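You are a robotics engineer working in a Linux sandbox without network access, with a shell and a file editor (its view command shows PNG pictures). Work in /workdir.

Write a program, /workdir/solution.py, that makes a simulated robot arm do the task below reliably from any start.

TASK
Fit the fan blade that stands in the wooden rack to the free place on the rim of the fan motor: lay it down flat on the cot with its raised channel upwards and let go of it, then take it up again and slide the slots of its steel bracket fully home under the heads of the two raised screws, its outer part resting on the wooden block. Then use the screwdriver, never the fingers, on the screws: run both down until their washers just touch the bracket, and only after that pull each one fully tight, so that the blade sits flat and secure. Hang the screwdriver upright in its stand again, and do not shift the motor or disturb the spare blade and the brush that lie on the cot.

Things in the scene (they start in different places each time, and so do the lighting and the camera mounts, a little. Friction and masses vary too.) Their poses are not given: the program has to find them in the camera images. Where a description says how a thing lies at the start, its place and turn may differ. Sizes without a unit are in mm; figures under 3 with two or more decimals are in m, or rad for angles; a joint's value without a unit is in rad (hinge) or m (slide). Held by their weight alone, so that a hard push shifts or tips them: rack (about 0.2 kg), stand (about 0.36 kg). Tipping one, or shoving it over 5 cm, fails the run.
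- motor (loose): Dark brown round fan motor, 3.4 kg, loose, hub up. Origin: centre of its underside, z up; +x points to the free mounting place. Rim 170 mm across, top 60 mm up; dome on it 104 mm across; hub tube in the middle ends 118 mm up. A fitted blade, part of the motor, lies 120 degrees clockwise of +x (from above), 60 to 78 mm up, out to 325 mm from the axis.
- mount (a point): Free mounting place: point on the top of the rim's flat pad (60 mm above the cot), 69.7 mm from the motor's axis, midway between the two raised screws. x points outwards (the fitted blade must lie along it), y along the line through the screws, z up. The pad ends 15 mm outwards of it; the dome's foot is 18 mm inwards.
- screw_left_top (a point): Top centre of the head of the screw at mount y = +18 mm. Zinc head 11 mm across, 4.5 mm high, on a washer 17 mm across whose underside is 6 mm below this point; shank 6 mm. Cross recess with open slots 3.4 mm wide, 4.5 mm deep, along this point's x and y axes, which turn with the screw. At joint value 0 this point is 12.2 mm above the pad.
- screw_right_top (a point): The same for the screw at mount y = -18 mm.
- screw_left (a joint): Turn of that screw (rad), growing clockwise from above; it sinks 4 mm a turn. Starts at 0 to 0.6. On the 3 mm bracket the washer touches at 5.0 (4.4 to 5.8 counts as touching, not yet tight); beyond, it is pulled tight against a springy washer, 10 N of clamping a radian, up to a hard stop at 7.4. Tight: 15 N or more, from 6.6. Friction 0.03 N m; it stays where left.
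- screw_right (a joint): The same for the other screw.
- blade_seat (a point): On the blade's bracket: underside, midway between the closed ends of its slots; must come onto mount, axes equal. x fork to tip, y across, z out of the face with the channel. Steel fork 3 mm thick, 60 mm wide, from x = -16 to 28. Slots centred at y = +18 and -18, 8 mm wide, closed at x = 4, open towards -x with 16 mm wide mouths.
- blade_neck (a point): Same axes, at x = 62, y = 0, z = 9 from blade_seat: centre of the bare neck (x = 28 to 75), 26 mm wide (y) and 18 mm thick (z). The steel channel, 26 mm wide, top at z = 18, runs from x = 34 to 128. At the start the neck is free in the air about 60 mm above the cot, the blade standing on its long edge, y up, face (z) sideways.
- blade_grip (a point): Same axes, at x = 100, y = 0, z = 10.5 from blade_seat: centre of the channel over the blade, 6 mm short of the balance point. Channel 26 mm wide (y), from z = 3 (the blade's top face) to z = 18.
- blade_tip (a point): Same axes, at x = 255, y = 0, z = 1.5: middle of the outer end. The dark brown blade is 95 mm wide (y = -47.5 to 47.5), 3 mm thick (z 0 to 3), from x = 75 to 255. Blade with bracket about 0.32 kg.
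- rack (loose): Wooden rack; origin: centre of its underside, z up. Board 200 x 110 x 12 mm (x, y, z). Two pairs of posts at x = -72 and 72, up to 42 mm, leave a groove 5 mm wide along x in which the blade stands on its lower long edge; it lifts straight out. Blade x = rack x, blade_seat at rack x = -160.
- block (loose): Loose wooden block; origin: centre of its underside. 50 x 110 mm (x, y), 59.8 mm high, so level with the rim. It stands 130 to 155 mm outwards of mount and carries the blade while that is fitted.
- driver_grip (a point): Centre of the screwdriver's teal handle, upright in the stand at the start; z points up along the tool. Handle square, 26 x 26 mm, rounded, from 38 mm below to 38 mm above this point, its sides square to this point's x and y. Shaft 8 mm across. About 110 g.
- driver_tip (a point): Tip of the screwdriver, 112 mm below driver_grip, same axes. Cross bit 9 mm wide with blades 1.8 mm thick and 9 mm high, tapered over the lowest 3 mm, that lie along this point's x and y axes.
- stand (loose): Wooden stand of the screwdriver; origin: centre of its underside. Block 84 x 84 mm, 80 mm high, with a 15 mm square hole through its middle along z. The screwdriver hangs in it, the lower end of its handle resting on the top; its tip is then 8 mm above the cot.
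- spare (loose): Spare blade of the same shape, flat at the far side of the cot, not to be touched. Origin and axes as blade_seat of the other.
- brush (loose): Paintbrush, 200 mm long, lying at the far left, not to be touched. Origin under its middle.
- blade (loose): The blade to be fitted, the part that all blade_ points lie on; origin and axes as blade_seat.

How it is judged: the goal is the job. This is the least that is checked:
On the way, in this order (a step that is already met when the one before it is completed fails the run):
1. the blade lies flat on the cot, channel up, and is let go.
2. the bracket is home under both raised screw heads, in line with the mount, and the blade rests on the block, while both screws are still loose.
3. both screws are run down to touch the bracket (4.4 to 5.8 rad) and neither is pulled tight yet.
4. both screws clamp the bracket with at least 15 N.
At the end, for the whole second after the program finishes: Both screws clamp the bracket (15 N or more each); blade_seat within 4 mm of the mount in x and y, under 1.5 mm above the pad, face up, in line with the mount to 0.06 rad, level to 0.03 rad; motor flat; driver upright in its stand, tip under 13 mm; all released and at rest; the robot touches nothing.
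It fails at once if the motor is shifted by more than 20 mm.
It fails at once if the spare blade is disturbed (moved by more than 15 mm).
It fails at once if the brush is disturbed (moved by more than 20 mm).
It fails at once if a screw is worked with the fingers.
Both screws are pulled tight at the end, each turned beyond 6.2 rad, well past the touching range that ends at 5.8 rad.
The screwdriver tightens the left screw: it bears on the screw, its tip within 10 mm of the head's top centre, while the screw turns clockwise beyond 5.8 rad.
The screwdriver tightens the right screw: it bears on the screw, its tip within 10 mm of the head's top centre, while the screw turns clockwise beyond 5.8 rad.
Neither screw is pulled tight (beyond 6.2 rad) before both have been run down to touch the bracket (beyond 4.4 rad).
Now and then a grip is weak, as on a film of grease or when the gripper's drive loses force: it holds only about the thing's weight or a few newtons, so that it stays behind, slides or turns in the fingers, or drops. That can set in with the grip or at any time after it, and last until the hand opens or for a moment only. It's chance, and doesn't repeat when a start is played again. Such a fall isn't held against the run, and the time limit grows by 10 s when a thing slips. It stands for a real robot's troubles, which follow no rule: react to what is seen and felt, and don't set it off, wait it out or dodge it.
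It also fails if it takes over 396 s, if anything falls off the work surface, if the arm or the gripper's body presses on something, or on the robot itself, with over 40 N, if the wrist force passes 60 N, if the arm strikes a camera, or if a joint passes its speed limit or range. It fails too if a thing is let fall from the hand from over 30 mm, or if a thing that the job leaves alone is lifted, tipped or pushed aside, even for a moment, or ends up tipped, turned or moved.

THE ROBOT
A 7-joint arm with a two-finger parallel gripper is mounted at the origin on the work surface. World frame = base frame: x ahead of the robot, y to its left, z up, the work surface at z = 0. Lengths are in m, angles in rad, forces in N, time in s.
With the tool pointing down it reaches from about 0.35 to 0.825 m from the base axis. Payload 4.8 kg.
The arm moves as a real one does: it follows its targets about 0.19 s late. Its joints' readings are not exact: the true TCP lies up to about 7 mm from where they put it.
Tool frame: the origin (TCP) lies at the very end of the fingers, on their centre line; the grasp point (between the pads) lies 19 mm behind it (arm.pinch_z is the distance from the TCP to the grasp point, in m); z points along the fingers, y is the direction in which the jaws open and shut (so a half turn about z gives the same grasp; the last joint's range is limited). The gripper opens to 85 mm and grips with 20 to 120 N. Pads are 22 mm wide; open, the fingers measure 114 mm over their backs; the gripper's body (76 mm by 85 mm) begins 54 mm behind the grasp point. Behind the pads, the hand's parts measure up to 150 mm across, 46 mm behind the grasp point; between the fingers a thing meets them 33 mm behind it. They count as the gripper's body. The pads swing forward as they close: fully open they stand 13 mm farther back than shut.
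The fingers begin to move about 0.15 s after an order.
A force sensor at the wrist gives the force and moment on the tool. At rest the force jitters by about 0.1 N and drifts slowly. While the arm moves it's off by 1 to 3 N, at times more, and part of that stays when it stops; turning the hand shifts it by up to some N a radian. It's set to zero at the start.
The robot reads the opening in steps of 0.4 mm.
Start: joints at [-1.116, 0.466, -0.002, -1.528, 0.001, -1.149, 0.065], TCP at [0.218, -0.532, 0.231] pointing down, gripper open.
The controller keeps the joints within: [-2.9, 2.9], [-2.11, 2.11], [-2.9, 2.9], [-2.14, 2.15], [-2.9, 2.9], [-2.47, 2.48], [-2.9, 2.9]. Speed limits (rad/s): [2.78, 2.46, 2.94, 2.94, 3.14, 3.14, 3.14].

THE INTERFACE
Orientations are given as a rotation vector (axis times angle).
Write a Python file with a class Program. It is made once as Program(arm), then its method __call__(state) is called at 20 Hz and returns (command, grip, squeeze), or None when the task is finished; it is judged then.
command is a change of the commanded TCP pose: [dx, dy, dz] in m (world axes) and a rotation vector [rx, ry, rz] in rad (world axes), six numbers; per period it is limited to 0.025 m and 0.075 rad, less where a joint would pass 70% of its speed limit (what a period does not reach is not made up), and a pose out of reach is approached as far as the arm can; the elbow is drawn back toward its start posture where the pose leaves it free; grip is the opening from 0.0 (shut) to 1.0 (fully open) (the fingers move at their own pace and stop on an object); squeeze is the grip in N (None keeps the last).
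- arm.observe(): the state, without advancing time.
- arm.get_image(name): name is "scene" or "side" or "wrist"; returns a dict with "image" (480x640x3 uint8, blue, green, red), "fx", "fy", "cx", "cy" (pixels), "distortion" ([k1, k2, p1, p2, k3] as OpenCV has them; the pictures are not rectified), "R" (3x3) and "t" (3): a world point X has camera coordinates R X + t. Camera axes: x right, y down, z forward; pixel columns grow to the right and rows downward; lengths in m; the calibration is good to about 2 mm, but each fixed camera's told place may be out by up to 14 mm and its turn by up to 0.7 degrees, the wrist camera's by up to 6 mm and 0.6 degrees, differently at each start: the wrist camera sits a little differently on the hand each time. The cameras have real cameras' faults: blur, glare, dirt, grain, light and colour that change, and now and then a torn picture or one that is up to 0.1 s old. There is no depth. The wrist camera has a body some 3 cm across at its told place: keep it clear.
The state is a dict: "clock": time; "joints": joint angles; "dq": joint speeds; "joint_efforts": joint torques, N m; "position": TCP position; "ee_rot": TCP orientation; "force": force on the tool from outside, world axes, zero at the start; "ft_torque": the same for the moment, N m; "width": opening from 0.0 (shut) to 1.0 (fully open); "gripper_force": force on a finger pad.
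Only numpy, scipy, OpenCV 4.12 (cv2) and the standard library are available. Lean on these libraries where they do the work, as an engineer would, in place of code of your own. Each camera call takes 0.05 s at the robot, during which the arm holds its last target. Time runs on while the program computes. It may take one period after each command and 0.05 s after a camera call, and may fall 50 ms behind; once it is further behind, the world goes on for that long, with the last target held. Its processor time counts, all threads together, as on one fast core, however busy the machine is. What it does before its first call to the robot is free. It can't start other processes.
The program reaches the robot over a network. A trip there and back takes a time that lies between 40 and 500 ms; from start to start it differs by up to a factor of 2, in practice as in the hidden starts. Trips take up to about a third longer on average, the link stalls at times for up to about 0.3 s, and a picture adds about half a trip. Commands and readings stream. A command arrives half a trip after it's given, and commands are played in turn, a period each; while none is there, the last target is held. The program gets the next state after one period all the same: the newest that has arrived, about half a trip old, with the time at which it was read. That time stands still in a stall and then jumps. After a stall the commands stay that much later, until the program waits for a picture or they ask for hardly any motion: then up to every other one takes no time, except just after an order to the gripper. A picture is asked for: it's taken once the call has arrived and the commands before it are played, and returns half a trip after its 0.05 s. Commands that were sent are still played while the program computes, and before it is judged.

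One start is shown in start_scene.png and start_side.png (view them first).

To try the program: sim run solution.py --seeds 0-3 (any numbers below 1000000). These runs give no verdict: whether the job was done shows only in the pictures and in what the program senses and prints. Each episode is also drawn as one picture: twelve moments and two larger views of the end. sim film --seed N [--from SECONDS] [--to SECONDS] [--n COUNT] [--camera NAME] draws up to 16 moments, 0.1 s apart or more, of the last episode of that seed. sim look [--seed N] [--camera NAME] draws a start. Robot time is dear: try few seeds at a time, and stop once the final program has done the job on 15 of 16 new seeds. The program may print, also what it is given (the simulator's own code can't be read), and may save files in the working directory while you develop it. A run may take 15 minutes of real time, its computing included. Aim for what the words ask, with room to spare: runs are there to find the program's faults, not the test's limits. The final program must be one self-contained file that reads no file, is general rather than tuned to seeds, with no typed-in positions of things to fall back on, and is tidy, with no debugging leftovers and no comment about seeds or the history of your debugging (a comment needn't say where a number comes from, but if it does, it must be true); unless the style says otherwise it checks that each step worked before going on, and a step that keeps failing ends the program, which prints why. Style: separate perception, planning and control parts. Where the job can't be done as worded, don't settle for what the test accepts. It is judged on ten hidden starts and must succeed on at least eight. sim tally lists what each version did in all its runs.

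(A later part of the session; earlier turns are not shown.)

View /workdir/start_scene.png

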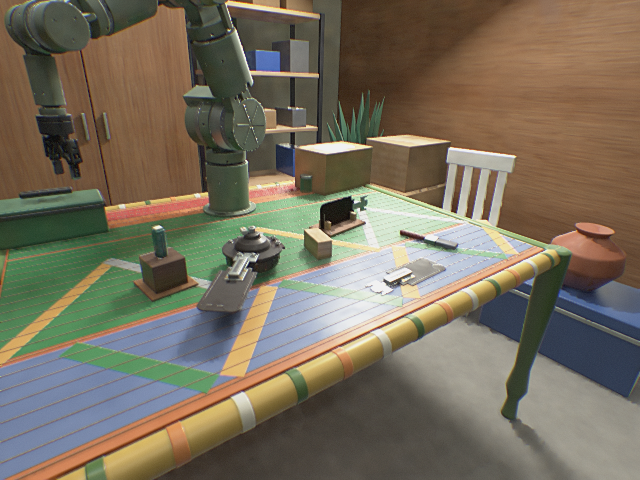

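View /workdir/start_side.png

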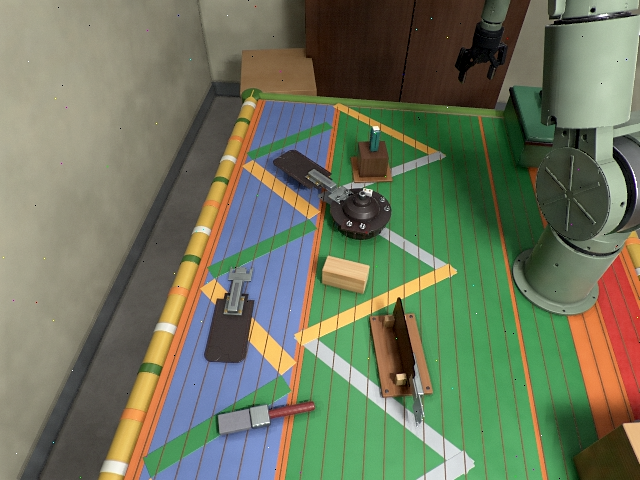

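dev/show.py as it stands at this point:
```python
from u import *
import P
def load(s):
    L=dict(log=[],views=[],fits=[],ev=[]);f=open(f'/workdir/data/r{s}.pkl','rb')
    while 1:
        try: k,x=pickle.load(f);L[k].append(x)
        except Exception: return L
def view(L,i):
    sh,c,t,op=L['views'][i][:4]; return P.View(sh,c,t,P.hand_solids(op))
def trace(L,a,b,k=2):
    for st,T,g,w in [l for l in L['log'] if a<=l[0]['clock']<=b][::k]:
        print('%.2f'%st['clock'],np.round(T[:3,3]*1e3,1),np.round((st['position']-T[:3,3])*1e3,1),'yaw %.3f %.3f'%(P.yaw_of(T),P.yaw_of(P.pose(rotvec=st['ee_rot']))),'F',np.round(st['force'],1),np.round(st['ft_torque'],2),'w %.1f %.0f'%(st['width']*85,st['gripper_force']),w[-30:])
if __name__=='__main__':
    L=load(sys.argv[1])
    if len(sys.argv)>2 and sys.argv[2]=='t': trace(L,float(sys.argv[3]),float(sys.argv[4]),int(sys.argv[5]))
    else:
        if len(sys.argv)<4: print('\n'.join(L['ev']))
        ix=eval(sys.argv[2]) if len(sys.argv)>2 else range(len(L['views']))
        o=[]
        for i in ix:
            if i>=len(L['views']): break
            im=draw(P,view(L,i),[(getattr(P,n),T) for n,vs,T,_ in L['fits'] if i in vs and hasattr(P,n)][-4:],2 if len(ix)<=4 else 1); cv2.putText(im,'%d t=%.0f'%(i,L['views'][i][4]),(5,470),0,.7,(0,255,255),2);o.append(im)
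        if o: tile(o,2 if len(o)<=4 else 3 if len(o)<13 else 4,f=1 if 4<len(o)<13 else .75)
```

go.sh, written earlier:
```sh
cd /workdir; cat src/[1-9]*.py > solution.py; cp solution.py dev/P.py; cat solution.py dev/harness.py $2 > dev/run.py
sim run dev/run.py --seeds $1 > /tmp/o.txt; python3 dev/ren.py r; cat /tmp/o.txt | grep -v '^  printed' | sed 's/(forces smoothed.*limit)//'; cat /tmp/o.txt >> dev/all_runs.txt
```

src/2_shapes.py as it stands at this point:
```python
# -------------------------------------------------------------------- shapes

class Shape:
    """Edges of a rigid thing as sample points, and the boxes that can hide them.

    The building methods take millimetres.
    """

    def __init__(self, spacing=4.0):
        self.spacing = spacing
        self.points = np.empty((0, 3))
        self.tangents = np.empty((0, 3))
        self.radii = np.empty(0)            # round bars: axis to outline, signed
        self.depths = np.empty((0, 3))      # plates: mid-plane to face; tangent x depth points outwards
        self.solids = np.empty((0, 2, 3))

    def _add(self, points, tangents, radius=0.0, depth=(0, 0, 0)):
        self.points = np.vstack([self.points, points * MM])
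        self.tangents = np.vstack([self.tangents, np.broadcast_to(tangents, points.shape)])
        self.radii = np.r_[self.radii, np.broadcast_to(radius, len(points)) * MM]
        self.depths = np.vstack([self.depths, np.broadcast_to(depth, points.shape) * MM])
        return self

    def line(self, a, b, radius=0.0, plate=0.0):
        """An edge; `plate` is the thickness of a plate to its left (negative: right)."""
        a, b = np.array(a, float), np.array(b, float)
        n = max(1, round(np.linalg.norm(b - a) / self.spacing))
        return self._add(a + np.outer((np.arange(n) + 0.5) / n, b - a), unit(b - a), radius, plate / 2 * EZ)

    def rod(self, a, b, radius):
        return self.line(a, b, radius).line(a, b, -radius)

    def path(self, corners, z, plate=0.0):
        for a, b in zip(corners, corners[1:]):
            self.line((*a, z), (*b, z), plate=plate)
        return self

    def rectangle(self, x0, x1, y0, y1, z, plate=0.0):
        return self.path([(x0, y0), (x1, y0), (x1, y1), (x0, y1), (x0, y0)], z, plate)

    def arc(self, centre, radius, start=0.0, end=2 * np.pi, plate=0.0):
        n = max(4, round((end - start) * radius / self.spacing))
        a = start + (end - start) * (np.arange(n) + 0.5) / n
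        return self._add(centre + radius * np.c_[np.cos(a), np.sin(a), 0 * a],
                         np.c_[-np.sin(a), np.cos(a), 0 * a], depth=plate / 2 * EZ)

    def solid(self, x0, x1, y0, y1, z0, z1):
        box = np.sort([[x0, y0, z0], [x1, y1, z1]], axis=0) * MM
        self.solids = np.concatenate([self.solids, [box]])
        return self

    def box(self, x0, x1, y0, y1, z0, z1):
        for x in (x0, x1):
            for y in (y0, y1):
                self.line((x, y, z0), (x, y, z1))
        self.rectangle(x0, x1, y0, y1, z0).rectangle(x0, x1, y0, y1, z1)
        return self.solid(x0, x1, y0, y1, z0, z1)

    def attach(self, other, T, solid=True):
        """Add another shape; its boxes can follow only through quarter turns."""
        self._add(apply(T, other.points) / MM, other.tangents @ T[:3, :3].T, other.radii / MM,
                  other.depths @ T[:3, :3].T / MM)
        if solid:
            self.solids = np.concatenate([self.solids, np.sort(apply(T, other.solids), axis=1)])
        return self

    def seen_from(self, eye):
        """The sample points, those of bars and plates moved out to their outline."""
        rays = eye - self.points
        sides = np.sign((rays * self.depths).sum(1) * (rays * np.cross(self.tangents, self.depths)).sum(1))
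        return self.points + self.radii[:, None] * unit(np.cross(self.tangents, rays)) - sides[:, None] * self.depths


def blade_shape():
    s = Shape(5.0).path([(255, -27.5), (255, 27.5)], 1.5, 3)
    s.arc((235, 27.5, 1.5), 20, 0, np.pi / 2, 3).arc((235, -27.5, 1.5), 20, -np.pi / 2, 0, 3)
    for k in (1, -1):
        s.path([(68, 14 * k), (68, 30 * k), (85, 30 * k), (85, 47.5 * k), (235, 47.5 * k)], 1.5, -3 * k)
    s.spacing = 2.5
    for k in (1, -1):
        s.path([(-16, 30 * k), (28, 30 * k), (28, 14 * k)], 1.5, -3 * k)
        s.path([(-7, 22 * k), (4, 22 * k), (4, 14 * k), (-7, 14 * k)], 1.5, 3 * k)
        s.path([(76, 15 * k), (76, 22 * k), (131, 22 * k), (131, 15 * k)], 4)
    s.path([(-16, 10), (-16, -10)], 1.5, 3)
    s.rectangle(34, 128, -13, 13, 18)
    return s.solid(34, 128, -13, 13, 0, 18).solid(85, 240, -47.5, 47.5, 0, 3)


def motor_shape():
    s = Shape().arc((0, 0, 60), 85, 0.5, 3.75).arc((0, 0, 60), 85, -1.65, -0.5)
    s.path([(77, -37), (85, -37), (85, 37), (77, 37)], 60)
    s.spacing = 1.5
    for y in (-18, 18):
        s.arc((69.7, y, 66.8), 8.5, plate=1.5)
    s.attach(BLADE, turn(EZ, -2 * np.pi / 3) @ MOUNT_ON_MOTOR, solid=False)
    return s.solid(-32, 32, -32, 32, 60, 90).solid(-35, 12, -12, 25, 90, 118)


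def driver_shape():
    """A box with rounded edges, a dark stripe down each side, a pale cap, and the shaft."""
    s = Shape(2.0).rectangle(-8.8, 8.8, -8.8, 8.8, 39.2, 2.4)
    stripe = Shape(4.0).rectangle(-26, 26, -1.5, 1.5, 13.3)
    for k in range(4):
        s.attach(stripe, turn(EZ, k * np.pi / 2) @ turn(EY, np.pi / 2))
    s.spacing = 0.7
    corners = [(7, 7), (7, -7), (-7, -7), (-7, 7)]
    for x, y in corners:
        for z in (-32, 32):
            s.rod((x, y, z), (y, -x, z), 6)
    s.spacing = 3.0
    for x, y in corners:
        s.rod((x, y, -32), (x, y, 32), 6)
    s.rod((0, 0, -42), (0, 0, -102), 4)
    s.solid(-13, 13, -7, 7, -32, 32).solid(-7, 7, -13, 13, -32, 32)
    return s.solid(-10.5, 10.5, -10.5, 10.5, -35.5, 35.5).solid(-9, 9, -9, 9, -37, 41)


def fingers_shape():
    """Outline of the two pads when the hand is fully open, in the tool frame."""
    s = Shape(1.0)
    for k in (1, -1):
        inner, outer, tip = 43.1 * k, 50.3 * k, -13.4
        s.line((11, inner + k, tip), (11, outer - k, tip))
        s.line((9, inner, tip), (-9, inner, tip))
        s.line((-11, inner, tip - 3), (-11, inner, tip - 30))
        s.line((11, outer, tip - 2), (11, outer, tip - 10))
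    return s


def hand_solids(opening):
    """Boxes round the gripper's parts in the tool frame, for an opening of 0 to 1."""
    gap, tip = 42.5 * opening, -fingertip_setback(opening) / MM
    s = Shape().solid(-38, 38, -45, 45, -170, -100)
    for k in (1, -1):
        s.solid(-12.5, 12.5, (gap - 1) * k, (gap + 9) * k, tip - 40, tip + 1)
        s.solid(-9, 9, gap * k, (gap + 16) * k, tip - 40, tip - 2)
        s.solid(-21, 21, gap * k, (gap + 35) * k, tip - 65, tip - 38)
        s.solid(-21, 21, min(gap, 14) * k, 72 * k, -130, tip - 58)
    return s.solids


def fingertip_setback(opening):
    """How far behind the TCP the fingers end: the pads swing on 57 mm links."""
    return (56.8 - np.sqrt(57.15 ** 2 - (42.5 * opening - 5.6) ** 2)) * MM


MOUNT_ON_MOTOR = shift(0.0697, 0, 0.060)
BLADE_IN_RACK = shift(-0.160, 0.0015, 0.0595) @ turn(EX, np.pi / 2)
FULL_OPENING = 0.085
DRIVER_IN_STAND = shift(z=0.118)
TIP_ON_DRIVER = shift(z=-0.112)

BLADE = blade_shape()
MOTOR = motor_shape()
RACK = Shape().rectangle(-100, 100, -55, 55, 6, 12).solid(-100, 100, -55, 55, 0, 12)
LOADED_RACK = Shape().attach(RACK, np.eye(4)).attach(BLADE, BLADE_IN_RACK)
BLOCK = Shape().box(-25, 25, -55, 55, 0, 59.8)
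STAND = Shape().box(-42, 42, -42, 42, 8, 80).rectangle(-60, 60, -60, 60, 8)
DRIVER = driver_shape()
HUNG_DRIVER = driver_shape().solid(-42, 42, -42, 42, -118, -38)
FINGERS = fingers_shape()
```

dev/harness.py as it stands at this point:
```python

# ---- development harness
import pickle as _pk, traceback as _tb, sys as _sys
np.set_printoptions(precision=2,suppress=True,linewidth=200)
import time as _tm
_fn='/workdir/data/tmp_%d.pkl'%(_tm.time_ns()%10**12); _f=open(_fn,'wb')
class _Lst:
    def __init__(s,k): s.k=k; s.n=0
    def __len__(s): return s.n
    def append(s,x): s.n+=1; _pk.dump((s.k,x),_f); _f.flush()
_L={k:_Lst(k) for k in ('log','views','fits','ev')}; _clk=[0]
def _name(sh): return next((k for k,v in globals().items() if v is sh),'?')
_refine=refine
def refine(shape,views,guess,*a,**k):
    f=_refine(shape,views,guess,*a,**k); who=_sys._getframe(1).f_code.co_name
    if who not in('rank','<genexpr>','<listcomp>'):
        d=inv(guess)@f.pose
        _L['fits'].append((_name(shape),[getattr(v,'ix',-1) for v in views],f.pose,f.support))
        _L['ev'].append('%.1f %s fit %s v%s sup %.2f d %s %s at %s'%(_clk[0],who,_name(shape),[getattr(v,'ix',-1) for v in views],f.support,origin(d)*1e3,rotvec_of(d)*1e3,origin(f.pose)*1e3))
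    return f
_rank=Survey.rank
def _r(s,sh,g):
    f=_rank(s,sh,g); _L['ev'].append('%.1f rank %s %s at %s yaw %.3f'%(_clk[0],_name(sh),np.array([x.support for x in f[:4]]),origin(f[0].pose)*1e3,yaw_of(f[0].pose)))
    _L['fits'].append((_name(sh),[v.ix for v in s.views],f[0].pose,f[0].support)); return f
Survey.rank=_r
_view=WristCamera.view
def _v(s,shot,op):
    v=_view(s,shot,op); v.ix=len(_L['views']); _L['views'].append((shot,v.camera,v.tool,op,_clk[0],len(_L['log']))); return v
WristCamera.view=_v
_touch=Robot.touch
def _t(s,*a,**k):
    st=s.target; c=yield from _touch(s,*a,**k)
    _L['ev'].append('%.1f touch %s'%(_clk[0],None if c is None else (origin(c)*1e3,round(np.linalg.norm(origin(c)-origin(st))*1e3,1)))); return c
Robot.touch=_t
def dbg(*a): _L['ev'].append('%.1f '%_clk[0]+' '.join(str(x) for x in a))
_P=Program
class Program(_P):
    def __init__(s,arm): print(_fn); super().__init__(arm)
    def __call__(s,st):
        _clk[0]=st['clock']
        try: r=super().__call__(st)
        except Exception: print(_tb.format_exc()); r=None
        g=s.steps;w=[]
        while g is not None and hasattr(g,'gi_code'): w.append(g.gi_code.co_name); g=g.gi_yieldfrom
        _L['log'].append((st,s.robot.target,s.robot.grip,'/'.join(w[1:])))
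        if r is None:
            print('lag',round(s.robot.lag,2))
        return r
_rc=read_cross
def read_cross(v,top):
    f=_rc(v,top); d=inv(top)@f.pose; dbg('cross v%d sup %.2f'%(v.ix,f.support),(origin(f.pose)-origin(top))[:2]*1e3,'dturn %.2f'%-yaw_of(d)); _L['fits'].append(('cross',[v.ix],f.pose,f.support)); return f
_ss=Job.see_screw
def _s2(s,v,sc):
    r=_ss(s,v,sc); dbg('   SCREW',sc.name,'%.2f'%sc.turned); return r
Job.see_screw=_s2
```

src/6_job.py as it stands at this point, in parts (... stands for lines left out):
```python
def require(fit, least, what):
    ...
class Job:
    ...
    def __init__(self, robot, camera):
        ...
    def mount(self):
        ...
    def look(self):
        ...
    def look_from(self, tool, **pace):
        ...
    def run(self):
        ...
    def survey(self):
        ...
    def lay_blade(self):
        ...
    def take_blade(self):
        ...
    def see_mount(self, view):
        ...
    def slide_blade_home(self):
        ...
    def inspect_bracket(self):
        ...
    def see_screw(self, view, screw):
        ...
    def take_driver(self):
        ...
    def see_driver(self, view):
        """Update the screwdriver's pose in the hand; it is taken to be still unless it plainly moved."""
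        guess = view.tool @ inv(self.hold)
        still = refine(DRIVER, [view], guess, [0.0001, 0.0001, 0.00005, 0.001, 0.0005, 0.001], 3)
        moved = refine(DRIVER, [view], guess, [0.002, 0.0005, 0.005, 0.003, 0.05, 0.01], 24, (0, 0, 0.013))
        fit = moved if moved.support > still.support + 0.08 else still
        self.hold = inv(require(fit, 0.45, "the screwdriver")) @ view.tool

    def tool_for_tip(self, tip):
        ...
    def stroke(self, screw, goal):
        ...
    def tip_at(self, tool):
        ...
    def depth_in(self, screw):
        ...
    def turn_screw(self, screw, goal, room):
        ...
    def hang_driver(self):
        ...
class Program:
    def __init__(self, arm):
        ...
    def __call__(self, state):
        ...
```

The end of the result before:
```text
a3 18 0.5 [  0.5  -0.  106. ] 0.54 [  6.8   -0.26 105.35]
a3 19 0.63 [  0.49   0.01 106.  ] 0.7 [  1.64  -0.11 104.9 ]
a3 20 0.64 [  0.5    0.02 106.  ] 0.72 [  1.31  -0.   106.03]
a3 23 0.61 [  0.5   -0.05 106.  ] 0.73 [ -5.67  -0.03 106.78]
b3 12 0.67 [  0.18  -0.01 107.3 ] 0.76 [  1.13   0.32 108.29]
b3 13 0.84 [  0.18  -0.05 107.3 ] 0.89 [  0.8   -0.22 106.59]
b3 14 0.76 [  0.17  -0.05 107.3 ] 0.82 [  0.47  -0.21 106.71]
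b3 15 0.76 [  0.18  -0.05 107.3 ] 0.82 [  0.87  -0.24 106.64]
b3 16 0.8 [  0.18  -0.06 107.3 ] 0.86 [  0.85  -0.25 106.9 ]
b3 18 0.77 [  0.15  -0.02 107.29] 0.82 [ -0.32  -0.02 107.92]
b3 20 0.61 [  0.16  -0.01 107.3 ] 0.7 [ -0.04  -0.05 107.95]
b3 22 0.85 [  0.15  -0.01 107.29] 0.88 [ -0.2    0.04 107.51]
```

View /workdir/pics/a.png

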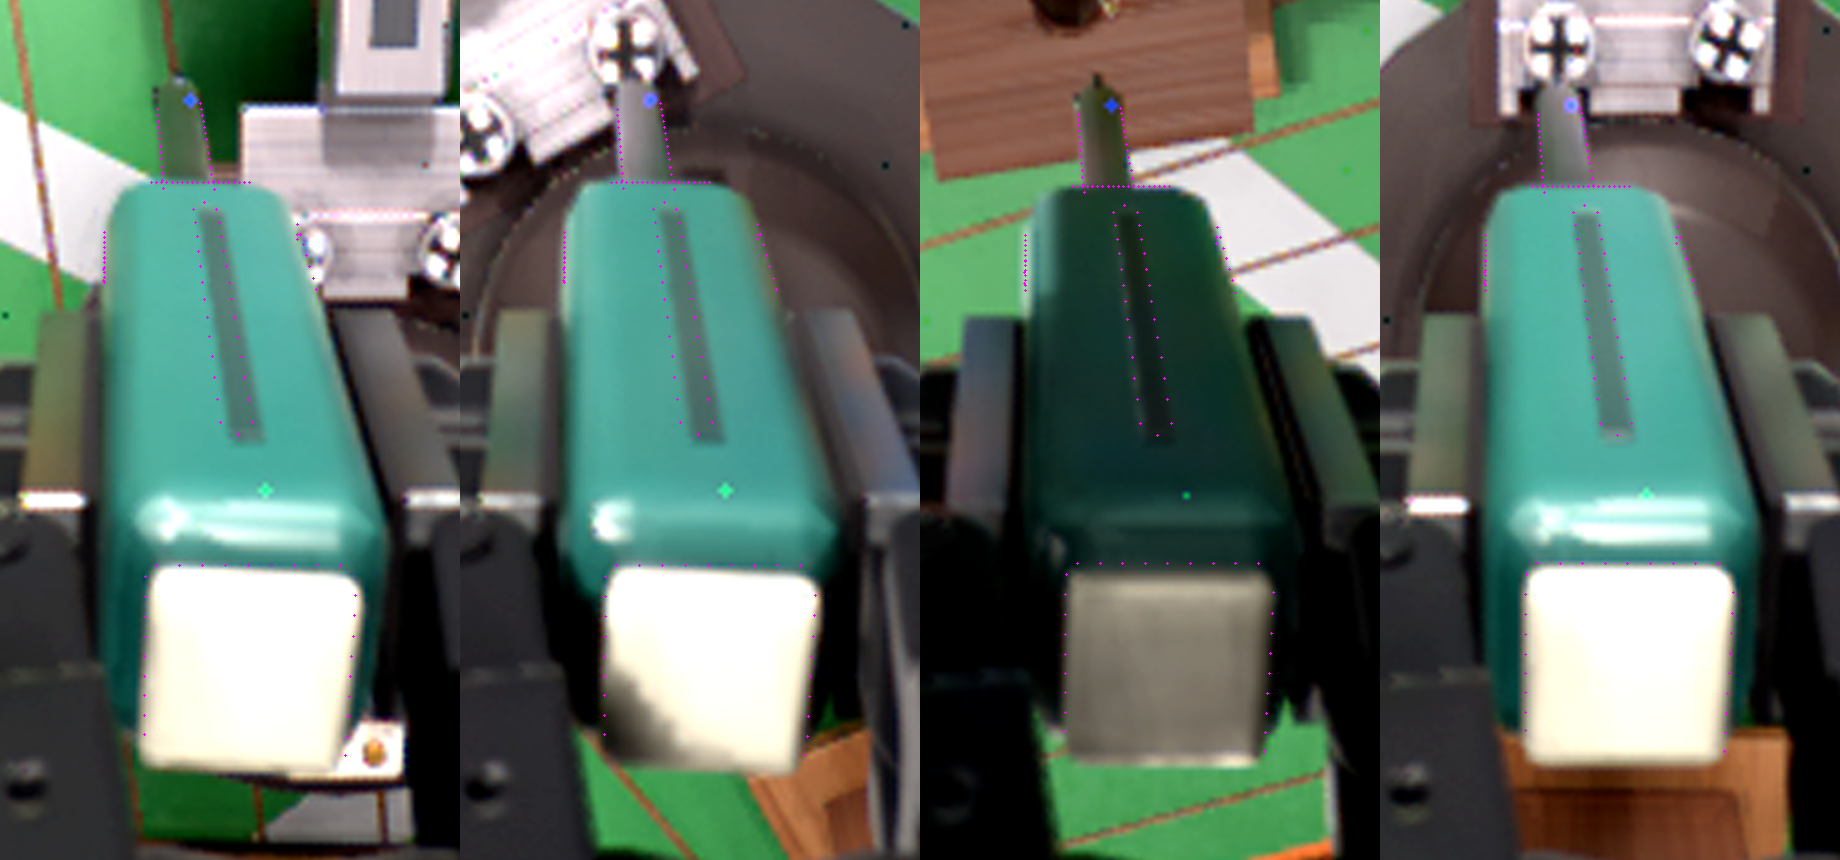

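```bash
cd /workdir; python3 - <<'E'
s=open('src/2_shapes.py').read()
s=s.replace('''    stripe = Shape(4.0).rectangle(-26, 26, -1.5, 1.5, 13.3)
    for k in range(4):
        s.attach(stripe, turn(EZ, k * np.pi / 2) @ turn(EY, np.pi / 2))
''','''    for k in range(4):
        side = turn(EZ, k * np.pi / 2)
        for y, z in ((-1.3, -24.5), (1.3, 26.5)):
            s.attach(Shape(6.0).line((13.2, y, -24.5), (13.2, y, 26.5)), side)
            s.attach(Shape(0.2).line((13.2, -0.5, z), (13.2, 0.5, z)), side)
''').replace("Shape(2.0).rectangle(-8.8, 8.8, -8.8, 8.8, 39.2, 2.4)","Shape(1.5).rectangle(-8.8, 8.8, -8.8, 8.8, 39.4, 2.2)")
open('src/2_shapes.py','w').write(s)
s=open('src/3_percep.py').read()
s=s.replace("def read_cross",'''def track_held_driver(view, guess):
    """The screwdriver in the hand: taken to be where it was, unless it has plainly moved."""
    best = refine(DRIVER, [view], guess, [0.0001, 0.0002, 0.00005, 0.002, 0.0005, 0.02], 3)
    for scale in (0.2, 1.0, 3.0):
        spread = [0.002 * scale, 0.0002, 0.004 * scale, 0.002, 0.06 * scale, 0.02]
        fit = refine(DRIVER, [view], guess, spread, 4 + 12 * scale, (0, 0, 0.013))
        moved = np.linalg.norm(origin(fit.pose @ TIP_ON_DRIVER) - origin(best.pose @ TIP_ON_DRIVER))
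        if fit.support > best.support + 0.08 and moved > 1.2 * MM:
            best = fit
    return best


def read_cross''')
open('src/3_percep.py','w').write(s)
s=open('src/6_job.py').read()
a=s.index('        """Update the screwdriver');b=s.index('        self.hold = inv(require(fit, 0.45, "the screwdriver')
s=s[:a]+"        fit = track_held_driver(view, view.tool @ inv(self.hold))\n"+s[b:]
open('src/6_job.py','w').write(s)
s=open('dev/harness.py').read()
s=s.replace("('rank',","('rank','track_held_driver',")
s+='''_th=track_held_driver
def track_held_driver(v,g):
    f=_th(v,g); dbg('held v%d sup %.2f tip'%(v.ix,f.support),origin(inv(v.tool)@f.pose@TIP_ON_DRIVER)*1e3); _L['fits'].append(('DRIVER',[v.ix],f.pose,f.support)); return f
'''
open('dev/harness.py','w').write(s)
E
time bash dev/go.sh 0-1; cd dev; python3 show.py 0 'range(0)';python3 show.py 1 'range(0)'
```

```text
seed 0: ran (31.77 s, 3.25 s of it while the program computed)
  peaks : {'wrist_N': 3.56, 'joint_speed': 0.28}
    /workdir/data/tmp_903639881826.pkl
    Traceback (most recent call last):
      File "/workdir/dev/run.py", line 1078, in __call__
        try: r=super().__call__(st)
               ~~~~~~~~~~~~~~~~^^^^
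      File "/workdir/dev/run.py", line 1034, in __call__
        return next(self.steps, None)
      File "/workdir/dev/run.py", line 827, in run
        yield from self.lay_blade()
      File "/workdir/dev/run.py", line 870, in lay_blade
        yield from robot.move(shift(z=0.05) @ grasp, 0.06, settle=False)
      File "/workdir/dev/run.py", line 712, in move
        yield from self.step(T)
      File "/workdir/dev/run.py", line 694, in step
        raise Setback("it slipped out of the fingers")
    program.Setback: it slipped out of the fingers
    
    lag 0.71
seed 1: ran (103.17 s, 3.07 s of it while the program computed)
  peaks : {'wrist_N': 23.08, 'joint_speed': 0.4}
    /workdir/data/tmp_903720003444.pkl
    Traceback (most recent call last):
      File "/workdir/dev/run.py", line 1078, in __call__
        try: r=super().__call__(st)
               ~~~~~~~~~~~~~~~~^^^^
      File "/workdir/dev/run.py", line 1034, in __call__
        return next(self.steps, None)
      File "/workdir/dev/run.py", line 834, in run
        yield from self.stroke(screw, Screw.TOUCHING)
      File "/workdir/dev/run.py", line 977, in stroke
        raise Setback(f"the bit missed the cross of the {screw.name} screw")
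    program.Setback: the bit missed the cross of the left screw
    
    lag 0.63
seed 0 drawn, picture: /workdir/pics/film_34_0.png
seed 1 drawn, picture: /workdir/pics/film_34_1.png
2 run
14.6 rank MOTOR [0.62 0.36 0.25] at [ 547.51 -134.27   -1.11] yaw 1.139
14.6 rank BLOCK [0.52 0.43 0.38] at [631.54  70.11   1.19] yaw -1.955
14.6 rank STAND [0.63 0.45 0.33] at [ 467.45 -347.37   -2.85] yaw -0.126
14.6 rank LOADED_RACK [0.58 0.43 0.41 0.39] at [383.09 301.44  -2.23] yaw -1.602
23.4 lay_blade fit LOADED_RACK v[3, 4] sup 0.59 d [ 1.88 -1.28  0.97] [6.07 0.54 4.22] at [381.74 299.59  -1.27]
23.4 lay_blade fit BLADE v[3, 4] sup 0.64 d [ 0.58  0.02 -0.37] [34.98 -6.39 -0.31] at [387.43 458.86  58.43]
13.5 rank MOTOR [0.68 0.39 0.35] at [569.13 -67.51  -1.25] yaw 1.512
13.5 rank BLOCK [0.69 0.39 0.27] at [582.75 139.98  -1.43] yaw -1.648
13.5 rank STAND [0.74 0.38 0.33] at [ 482.41 -363.68   -2.14] yaw -0.180
13.5 rank LOADED_RACK [0.69 0.5  0.42 0.41] at [426.11 162.15  -0.48] yaw -1.699
21.3 lay_blade fit LOADED_RACK v[3, 4] sup 0.58 d [ 1.22 -0.09 -0.74] [3.69 0.59 6.54] at [425.87 160.95  -1.22]
21.3 lay_blade fit BLADE v[3, 4] sup 0.67 d [-0.03  0.1   0.09] [38.52 -7.73 -0.23] at [446.34 319.62  58.51]
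36.1 touch (array([330.66, 370.12,  35.43]), np.float64(7.0))
44.7 take_blade fit BLADE v[5] sup 0.73 d [ 0.86  1.62 -0.41] [0.44 0.42 4.  ] at [337.18 475.3   -0.36]
47.1 take_blade fit BLADE v[6] sup 0.72 d [ 0.02 -0.08  0.44] [ 0.27 -0.3   0.32] at [337.09 475.29   0.08]
56.4 see_mount fit MOTOR v[7] sup 0.69 d [-1.52  2.01 -1.21] [ 0.01 -0.   -1.18] at [567.04 -68.91  -2.46]
56.4 slide_blade_home fit BLADE v[7] sup 0.76 d [-1.01 -0.42  0.08] [-0.21 12.08  2.87] at [575.35  35.81 119.  ]
58.6 see_mount fit MOTOR v[8] sup 0.66 d [-0.46 -0.01 -0.06] [ 0.   -0.01 -0.05] at [567.01 -69.38  -2.52]
58.6 slide_blade_home fit BLADE v[8] sup 0.78 d [-0.11 -0.01  1.07] [-0.13 15.12  0.26] at [572.49  26.29  66.89]
63.6 touch (array([578.86, 130.86,  67.  ]), np.float64(2.2))
68.8 touch None
72.3 touch (array([577.26, 104.12,  68.  ]), np.float64(5.8))
75.5 see_mount fit MOTOR v[9] sup 0.62 d [ 0.67 -0.64 -0.95] [ 0.03  0.03 -0.7 ] at [567.7  -68.75  -3.47]
75.5 inspect_bracket fit BLADE v[9] sup 0.64 d [-0.67  0.71  1.19] [-0.31 -0.76  2.54] at [571.13   0.18  57.74]
75.5 cross v9 sup 0.98 [-0.09  0.19] dturn -0.20
75.5    SCREW left 0.10
75.5 cross v9 sup 0.97 [0.33 0.03] dturn 0.29
75.5    SCREW right 0.59
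83.2 take_driver fit STAND v[10, 11] sup 0.85 d [ 1.34 -0.53  1.18] [ 1.18 -0.77 -4.75] at [ 483.63 -364.44   -0.96]
83.2 take_driver fit HUNG_DRIVER v[10, 11] sup 0.76 d [ 0.02 -0.03  0.4 ] [-0.09 -0.46  3.85] at [ 483.86 -364.88  118.85]
96.4 held v12 sup 0.60 tip [  0.29  -0.15 107.13]
96.4 cross v12 sup 0.95 [0.17 0.12] dturn -0.03
96.4    SCREW left 0.07
101.5 touch (array([554.44,   1.94, 176.54]), np.float64(4.3))

real	2m17.683s
user	0m0.072s
sys	0m0.018s
```

```bash
cd /workdir/dev; python3 show.py 0 t 27 32 3;python3 show.py 1 t 97 103 4; python3 show.py 1 t 86.5 90 6; python3 show.py 1 '[9,10,11,12]' q
```

View /workdir/pics/a.png

```text
27.16 [381.2 353.   85.7] [-1.2 -1.4 -0.7] yaw 1.538 1.537 F [-1.2 -2.7 -0.2] [-0.08  0.07  0.03] w 29.8 0 grasp/_await_fingers/wait/step
27.31 [381.2 353.   85.7] [-1.4 -1.6 -0.8] yaw 1.538 1.537 F [-1.1 -2.6 -0.2] [-0.08  0.07  0.02] w 29.8 0 grasp/_await_fingers/wait/step
27.45 [381.2 353.   85.7] [-1.5 -1.7 -0.8] yaw 1.538 1.537 F [-1.1 -2.6 -0.1] [-0.08  0.06  0.02] w 29.8 0 grasp/_await_fingers/wait/step
27.54 [381.2 353.   85.7] [-1.6 -1.8 -0.8] yaw 1.538 1.537 F [-0.9 -2.5 -0.1] [-0.08  0.06  0.02] w 29.8 0 grasp/_await_fingers/wait/step
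27.73 [381.2 353.   85.7] [-1.3 -1.6 -0.5] yaw 1.538 1.537 F [-1.3 -2.5 -0.3] [-0.08  0.06  0.03] w 7.9 0 grasp/_await_fingers/wait/step
27.90 [381.2 353.   85.7] [-0.4 -0.5 -0.3] yaw 1.538 1.537 F [-1.4 -3.2 -0.2] [-0.22  0.08  0.03] w 2.5 24 grasp/_await_fingers/wait/step
28.04 [381.2 353.   85.7] [-0.2 -0.4 -0.2] yaw 1.538 1.537 F [-1.3 -2.9 -1.7] [-0.14  0.11  0.01] w 2.5 24 lay_blade/grasp/wait/step
28.18 [381.2 353.   85.7] [-0.2 -0.2 -0.1] yaw 1.538 1.537 F [-1.5 -2.9 -1.9] [-0.14  0.14  0.02] w 2.5 24 lay_blade/grasp/wait/step
28.34 [381.2 353.   85.7] [-0.1 -0.  -0. ] yaw 1.538 1.537 F [-2.  -2.7 -1.7] [-0.13  0.24  0.03] w 2.5 23 lay_blade/move/step
28.42 [381.2 353.   86.7] [-0.1  0.  -1. ] yaw 1.538 1.538 F [-2.3 -2.7 -1.5] [-0.17  0.26  0.02] w 2.5 23 lay_blade/move/step
28.42 [381.2 353.   90.1] [-0.1  0.  -4.4] yaw 1.538 1.538 F [-2.3 -2.7 -1.5] [-0.17  0.26  0.02] w 2.5 23 lay_blade/move/step
28.78 [381.2 353.   96.5] [  0.1   0.1 -10.7] yaw 1.538 1.537 F [-2.  -3.  -0.9] [-0.18  0.28  0.01] w 1.8 47 lay_blade/move/step
28.97 [381.2 353.  104.8] [  0.1   0.1 -19.1] yaw 1.538 1.537 F [-1.9 -3.1 -0.5] [-0.21  0.33 -0.01] w 1.8 47 lay_blade/move/step
29.12 [381.2 353.  113.6] [ -0.   -0.1 -27.8] yaw 1.538 1.537 F [-0.9 -2.2 -1.6] [-0.    0.06  0.02] w 1.8 47 lay_blade/move/step
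29.25 [381.2 353.  122.2] [ -0.3  -0.3 -36.3] yaw 1.538 1.538 F [-1.4 -2.3 -3.2] [-0.07  0.09  0.03] w 1.8 47 lay_blade/move/step
29.37 [381.2 353.  129.4] [ -0.7  -0.8 -43.2] yaw 1.538 1.538 F [-1.  -2.5 -3.1] [-0.06  0.03  0.02] w 1.8 46 lay_blade/move/step
29.48 [381.2 353.  133.8] [ -1.2  -1.6 -46.8] yaw 1.538 1.538 F [-0.4 -2.2 -3.6] [-0.06 -0.01  0.04] w 1.8 45 lay_blade/move/step
29.67 [381.2 353.  135.5] [ -1.3  -1.5 -40.2] yaw 1.538 1.537 F [-1.2 -2.6 -3.9] [-0.09  0.11  0.03] w 1.4 45 lay_blade/move/step
29.85 [381.2 353.  135.7] [ -0.2   0.2 -26.8] yaw 1.538 1.537 F [-0.7 -1.9 -0.5] [-0.08  0.06  0.02] w 0.0 0 
97.12 [554.1   1.8 201.8] [-0.4 -0.2 -0.1] yaw 1.407 1.407 F [-0.7  1.8 -0.5] [0.01 0.   0.03] w 25.2 69 stroke/move/step
97.31 [554.1   1.8 200.4] [-0.2 -0.2  1.4] yaw 1.409 1.407 F [-0.7  1.7 -0.7] [0.03 0.01 0.03] w 25.2 69 stroke/move/step
97.52 [554.2   1.8 197. ] [-0.2 -0.4  4.9] yaw 1.414 1.407 F [-0.7  1.8 -0.7] [0.04 0.   0.01] w 25.2 69 stroke/move/step
97.71 [554.2   1.9 193.2] [-0.2 -0.4  8.8] yaw 1.420 1.407 F [-0.8  1.7 -0.5] [ 0.02 -0.01  0.02] w 25.2 69 stroke/move/step
97.92 [554.3   1.9 189.4] [-1.4 -0.4 10.6] yaw 1.426 1.410 F [-0.4  1.8 -0.7] [0.03 0.03 0.02] w 25.2 69 stroke/move/step
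98.08 [554.4   1.9 185.6] [-0.1 -0.3 12.2] yaw 1.432 1.414 F [-0.4  1.7 -0.8] [0.02 0.01 0.02] w 25.2 69 stroke/move/step
98.28 [554.4   1.9 182.2] [ 1.4 -0.2 12.6] yaw 1.437 1.420 F [-0.4  2.  -0.8] [0.02 0.01 0.03] w 25.2 69 stroke/move/step
98.53 [554.4   1.9 180.9] [ 2.7 -0.1 10. ] yaw 1.439 1.427 F [ 0.1  1.7 -0.2] [ 0.02 -0.01  0.01] w 25.2 69 stroke/move/step
98.73 [554.4   1.9 180.6] [ 0.2 -0.3  4.7] yaw 1.440 1.433 F [-0.6  1.9 -0.8] [0.02 0.02 0.03] w 25.2 69 stroke/_t/touch/step
98.92 [554.4   1.9 180.2] [-0.2 -0.3  1.9] yaw 1.440 1.437 F [-0.6  1.5 -0.7] [0.01 0.02 0.04] w 25.2 69 stroke/_t/touch/step
99.13 [554.4   1.9 179.8] [-0.5 -0.3  1.1] yaw 1.440 1.439 F [-0.4  1.5 -0.7] [0.02 0.   0.01] w 25.2 69 stroke/_t/touch/step
99.33 [554.4   1.9 179.4] [-1.1 -0.3  1. ] yaw 1.440 1.439 F [-0.5  1.6 -0.7] [0.02 0.   0.03] w 25.2 69 stroke/_t/touch/step
99.52 [554.4   1.9 179. ] [-1.7 -0.4  0.5] yaw 1.440 1.440 F [-0.4  1.8 -0.7] [0.01 0.   0.02] w 25.2 69 stroke/_t/touch/step
99.69 [554.4   1.9 178.6] [-2.2 -0.4  0.2] yaw 1.440 1.440 F [-0.6  1.5 -1.3] [ 0.01  0.   -0.  ] w 25.2 69 stroke/_t/touch/step
99.93 [554.4   1.9 178.2] [-2.7 -0.5 -0.2] yaw 1.440 1.440 F [-0.   1.8  1.2] [ 0.04 -0.13  0.02] w 25.2 69 stroke/_t/touch/step
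100.12 [554.4   1.9 177.8] [-1.5 -0.4  0.7] yaw 1.440 1.439 F [-0.7  1.7 -0.8] [ 0.02 -0.    0.02] w 25.2 69 stroke/_t/touch/step
100.33 [554.4   1.9 177.4] [-0.6 -0.3  1. ] yaw 1.440 1.439 F [-0.6  1.8 -0.9] [ 0.02 -0.    0.02] w 25.2 69 stroke/_t/touch/step
100.49 [554.4   1.9 177. ] [-0.7 -0.3  1.2] yaw 1.440 1.439 F [-0.4  1.8 -0.5] [0.02 0.   0.02] w 25.2 69 stroke/_t/touch/step
100.72 [554.4   1.9 176.6] [-0.3 -0.3  1.3] yaw 1.440 1.439 F [-0.5  1.9  0.1] [ 0.02 -0.02  0.03] w 25.2 69 stroke/_t/touch/step
100.92 [554.4   1.9 176.2] [-0.6 -0.3  1.3] yaw 1.440 1.439 F [-1.6  1.8  0.8] [0.03 0.1  0.03] w 25.2 69 stroke/_t/touch/step
101.12 [554.4   1.9 175.8] [-0.3 -0.3  1.2] yaw 1.440 1.439 F [-0.6  1.9  1.3] [0.02 0.02 0.03] w 25.2 69 stroke/_t/touch/step
101.31 [554.4   1.9 175.4] [-0.2 -0.3  1.4] yaw 1.440 1.439 F [-1.   1.9  3.1] [0.06 0.09 0.02] w 25.2 69 stroke/_t/touch/step
101.51 [554.4   1.9 176.5] [-0.2 -0.3 -0.1] yaw 1.440 1.439 F [-1.1  1.9  5.2] [0.08 0.12 0.02] w 25.2 69 
86.52 [ 483.9 -364.9  113.8] [-2.1 -2.1  0. ] yaw 0.188 0.188 F [ 0.2  1.3 -0.2] [ 0.   -0.    0.02] w 49.9 0 e_driver/move/settle/wait/step
86.81 [ 483.9 -364.9  113.8] [-2.6  0.4 -1.1] yaw 0.188 0.189 F [0.4 1.3 0.1] [ 0.01 -0.02  0.02] w 49.9 0 e_driver/move/settle/wait/step
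87.08 [ 483.9 -364.9  113.8] [-1.9  0.6 -1. ] yaw 0.188 0.188 F [0.2 1.3 0. ] [0.01 0.01 0.02] w 49.9 0 e_driver/move/settle/wait/step
87.42 [ 483.9 -364.9  113.8] [-0.3 -0.3 -0. ] yaw 0.188 0.188 F [0.1 1.1 0.6] [ 0.01 -0.01  0.02] w 49.9 0 e_driver/move/settle/wait/step
87.67 [ 483.9 -364.9  113.8] [-0.  -0.5  0. ] yaw 0.188 0.187 F [0.  1.3 0.2] [ 0.01 -0.01  0.02] w 49.9 0 grasp/_await_fingers/wait/step
88.01 [ 483.9 -364.9  113.8] [ 0.2 -0.6  0.1] yaw 0.188 0.187 F [0.1 1.3 0.2] [ 0.01 -0.01  0.02] w 49.6 0 grasp/_await_fingers/wait/step
88.31 [ 483.9 -364.9  113.8] [ 0.3 -0.7  0.2] yaw 0.188 0.187 F [0.4 1.  1.1] [-0.07 -0.03  0.01] w 25.5 23 grasp/_await_fingers/wait/step
88.61 [ 483.9 -364.9  113.8] [-0.2 -0.4  0.1] yaw 0.188 0.187 F [0.8 1.  2.1] [-0.05 -0.11  0.02] w 25.5 23 take_driver/grasp/wait/step
88.90 [ 483.9 -364.9  114.6] [-0.3 -0.4 -0.5] yaw 0.188 0.187 F [1.2 0.8 4.7] [-0.04 -0.21 -0.  ] w 25.2 69 take_driver/move/step
89.22 [ 483.9 -364.9  122.4] [-0.2 -0.4 -8.4] yaw 0.188 0.187 F [-0.   1.8  6.1] [0.2  0.08 0.  ] w 25.2 69 take_driver/move/step
89.49 [ 483.9 -364.9  138.4] [ -0.8   0.1 -24. ] yaw 0.188 0.187 F [ 0.1  1.4 -0.9] [ 0.01 -0.01  0.01] w 25.2 69 take_driver/move/step
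89.80 [ 483.9 -364.9  155.7] [ -1.9   0.8 -36.2] yaw 0.188 0.187 F [ 0.5  1.4 -1.4] [ 0.   -0.01  0.03] w 25.2 69 take_driver/move/step
```

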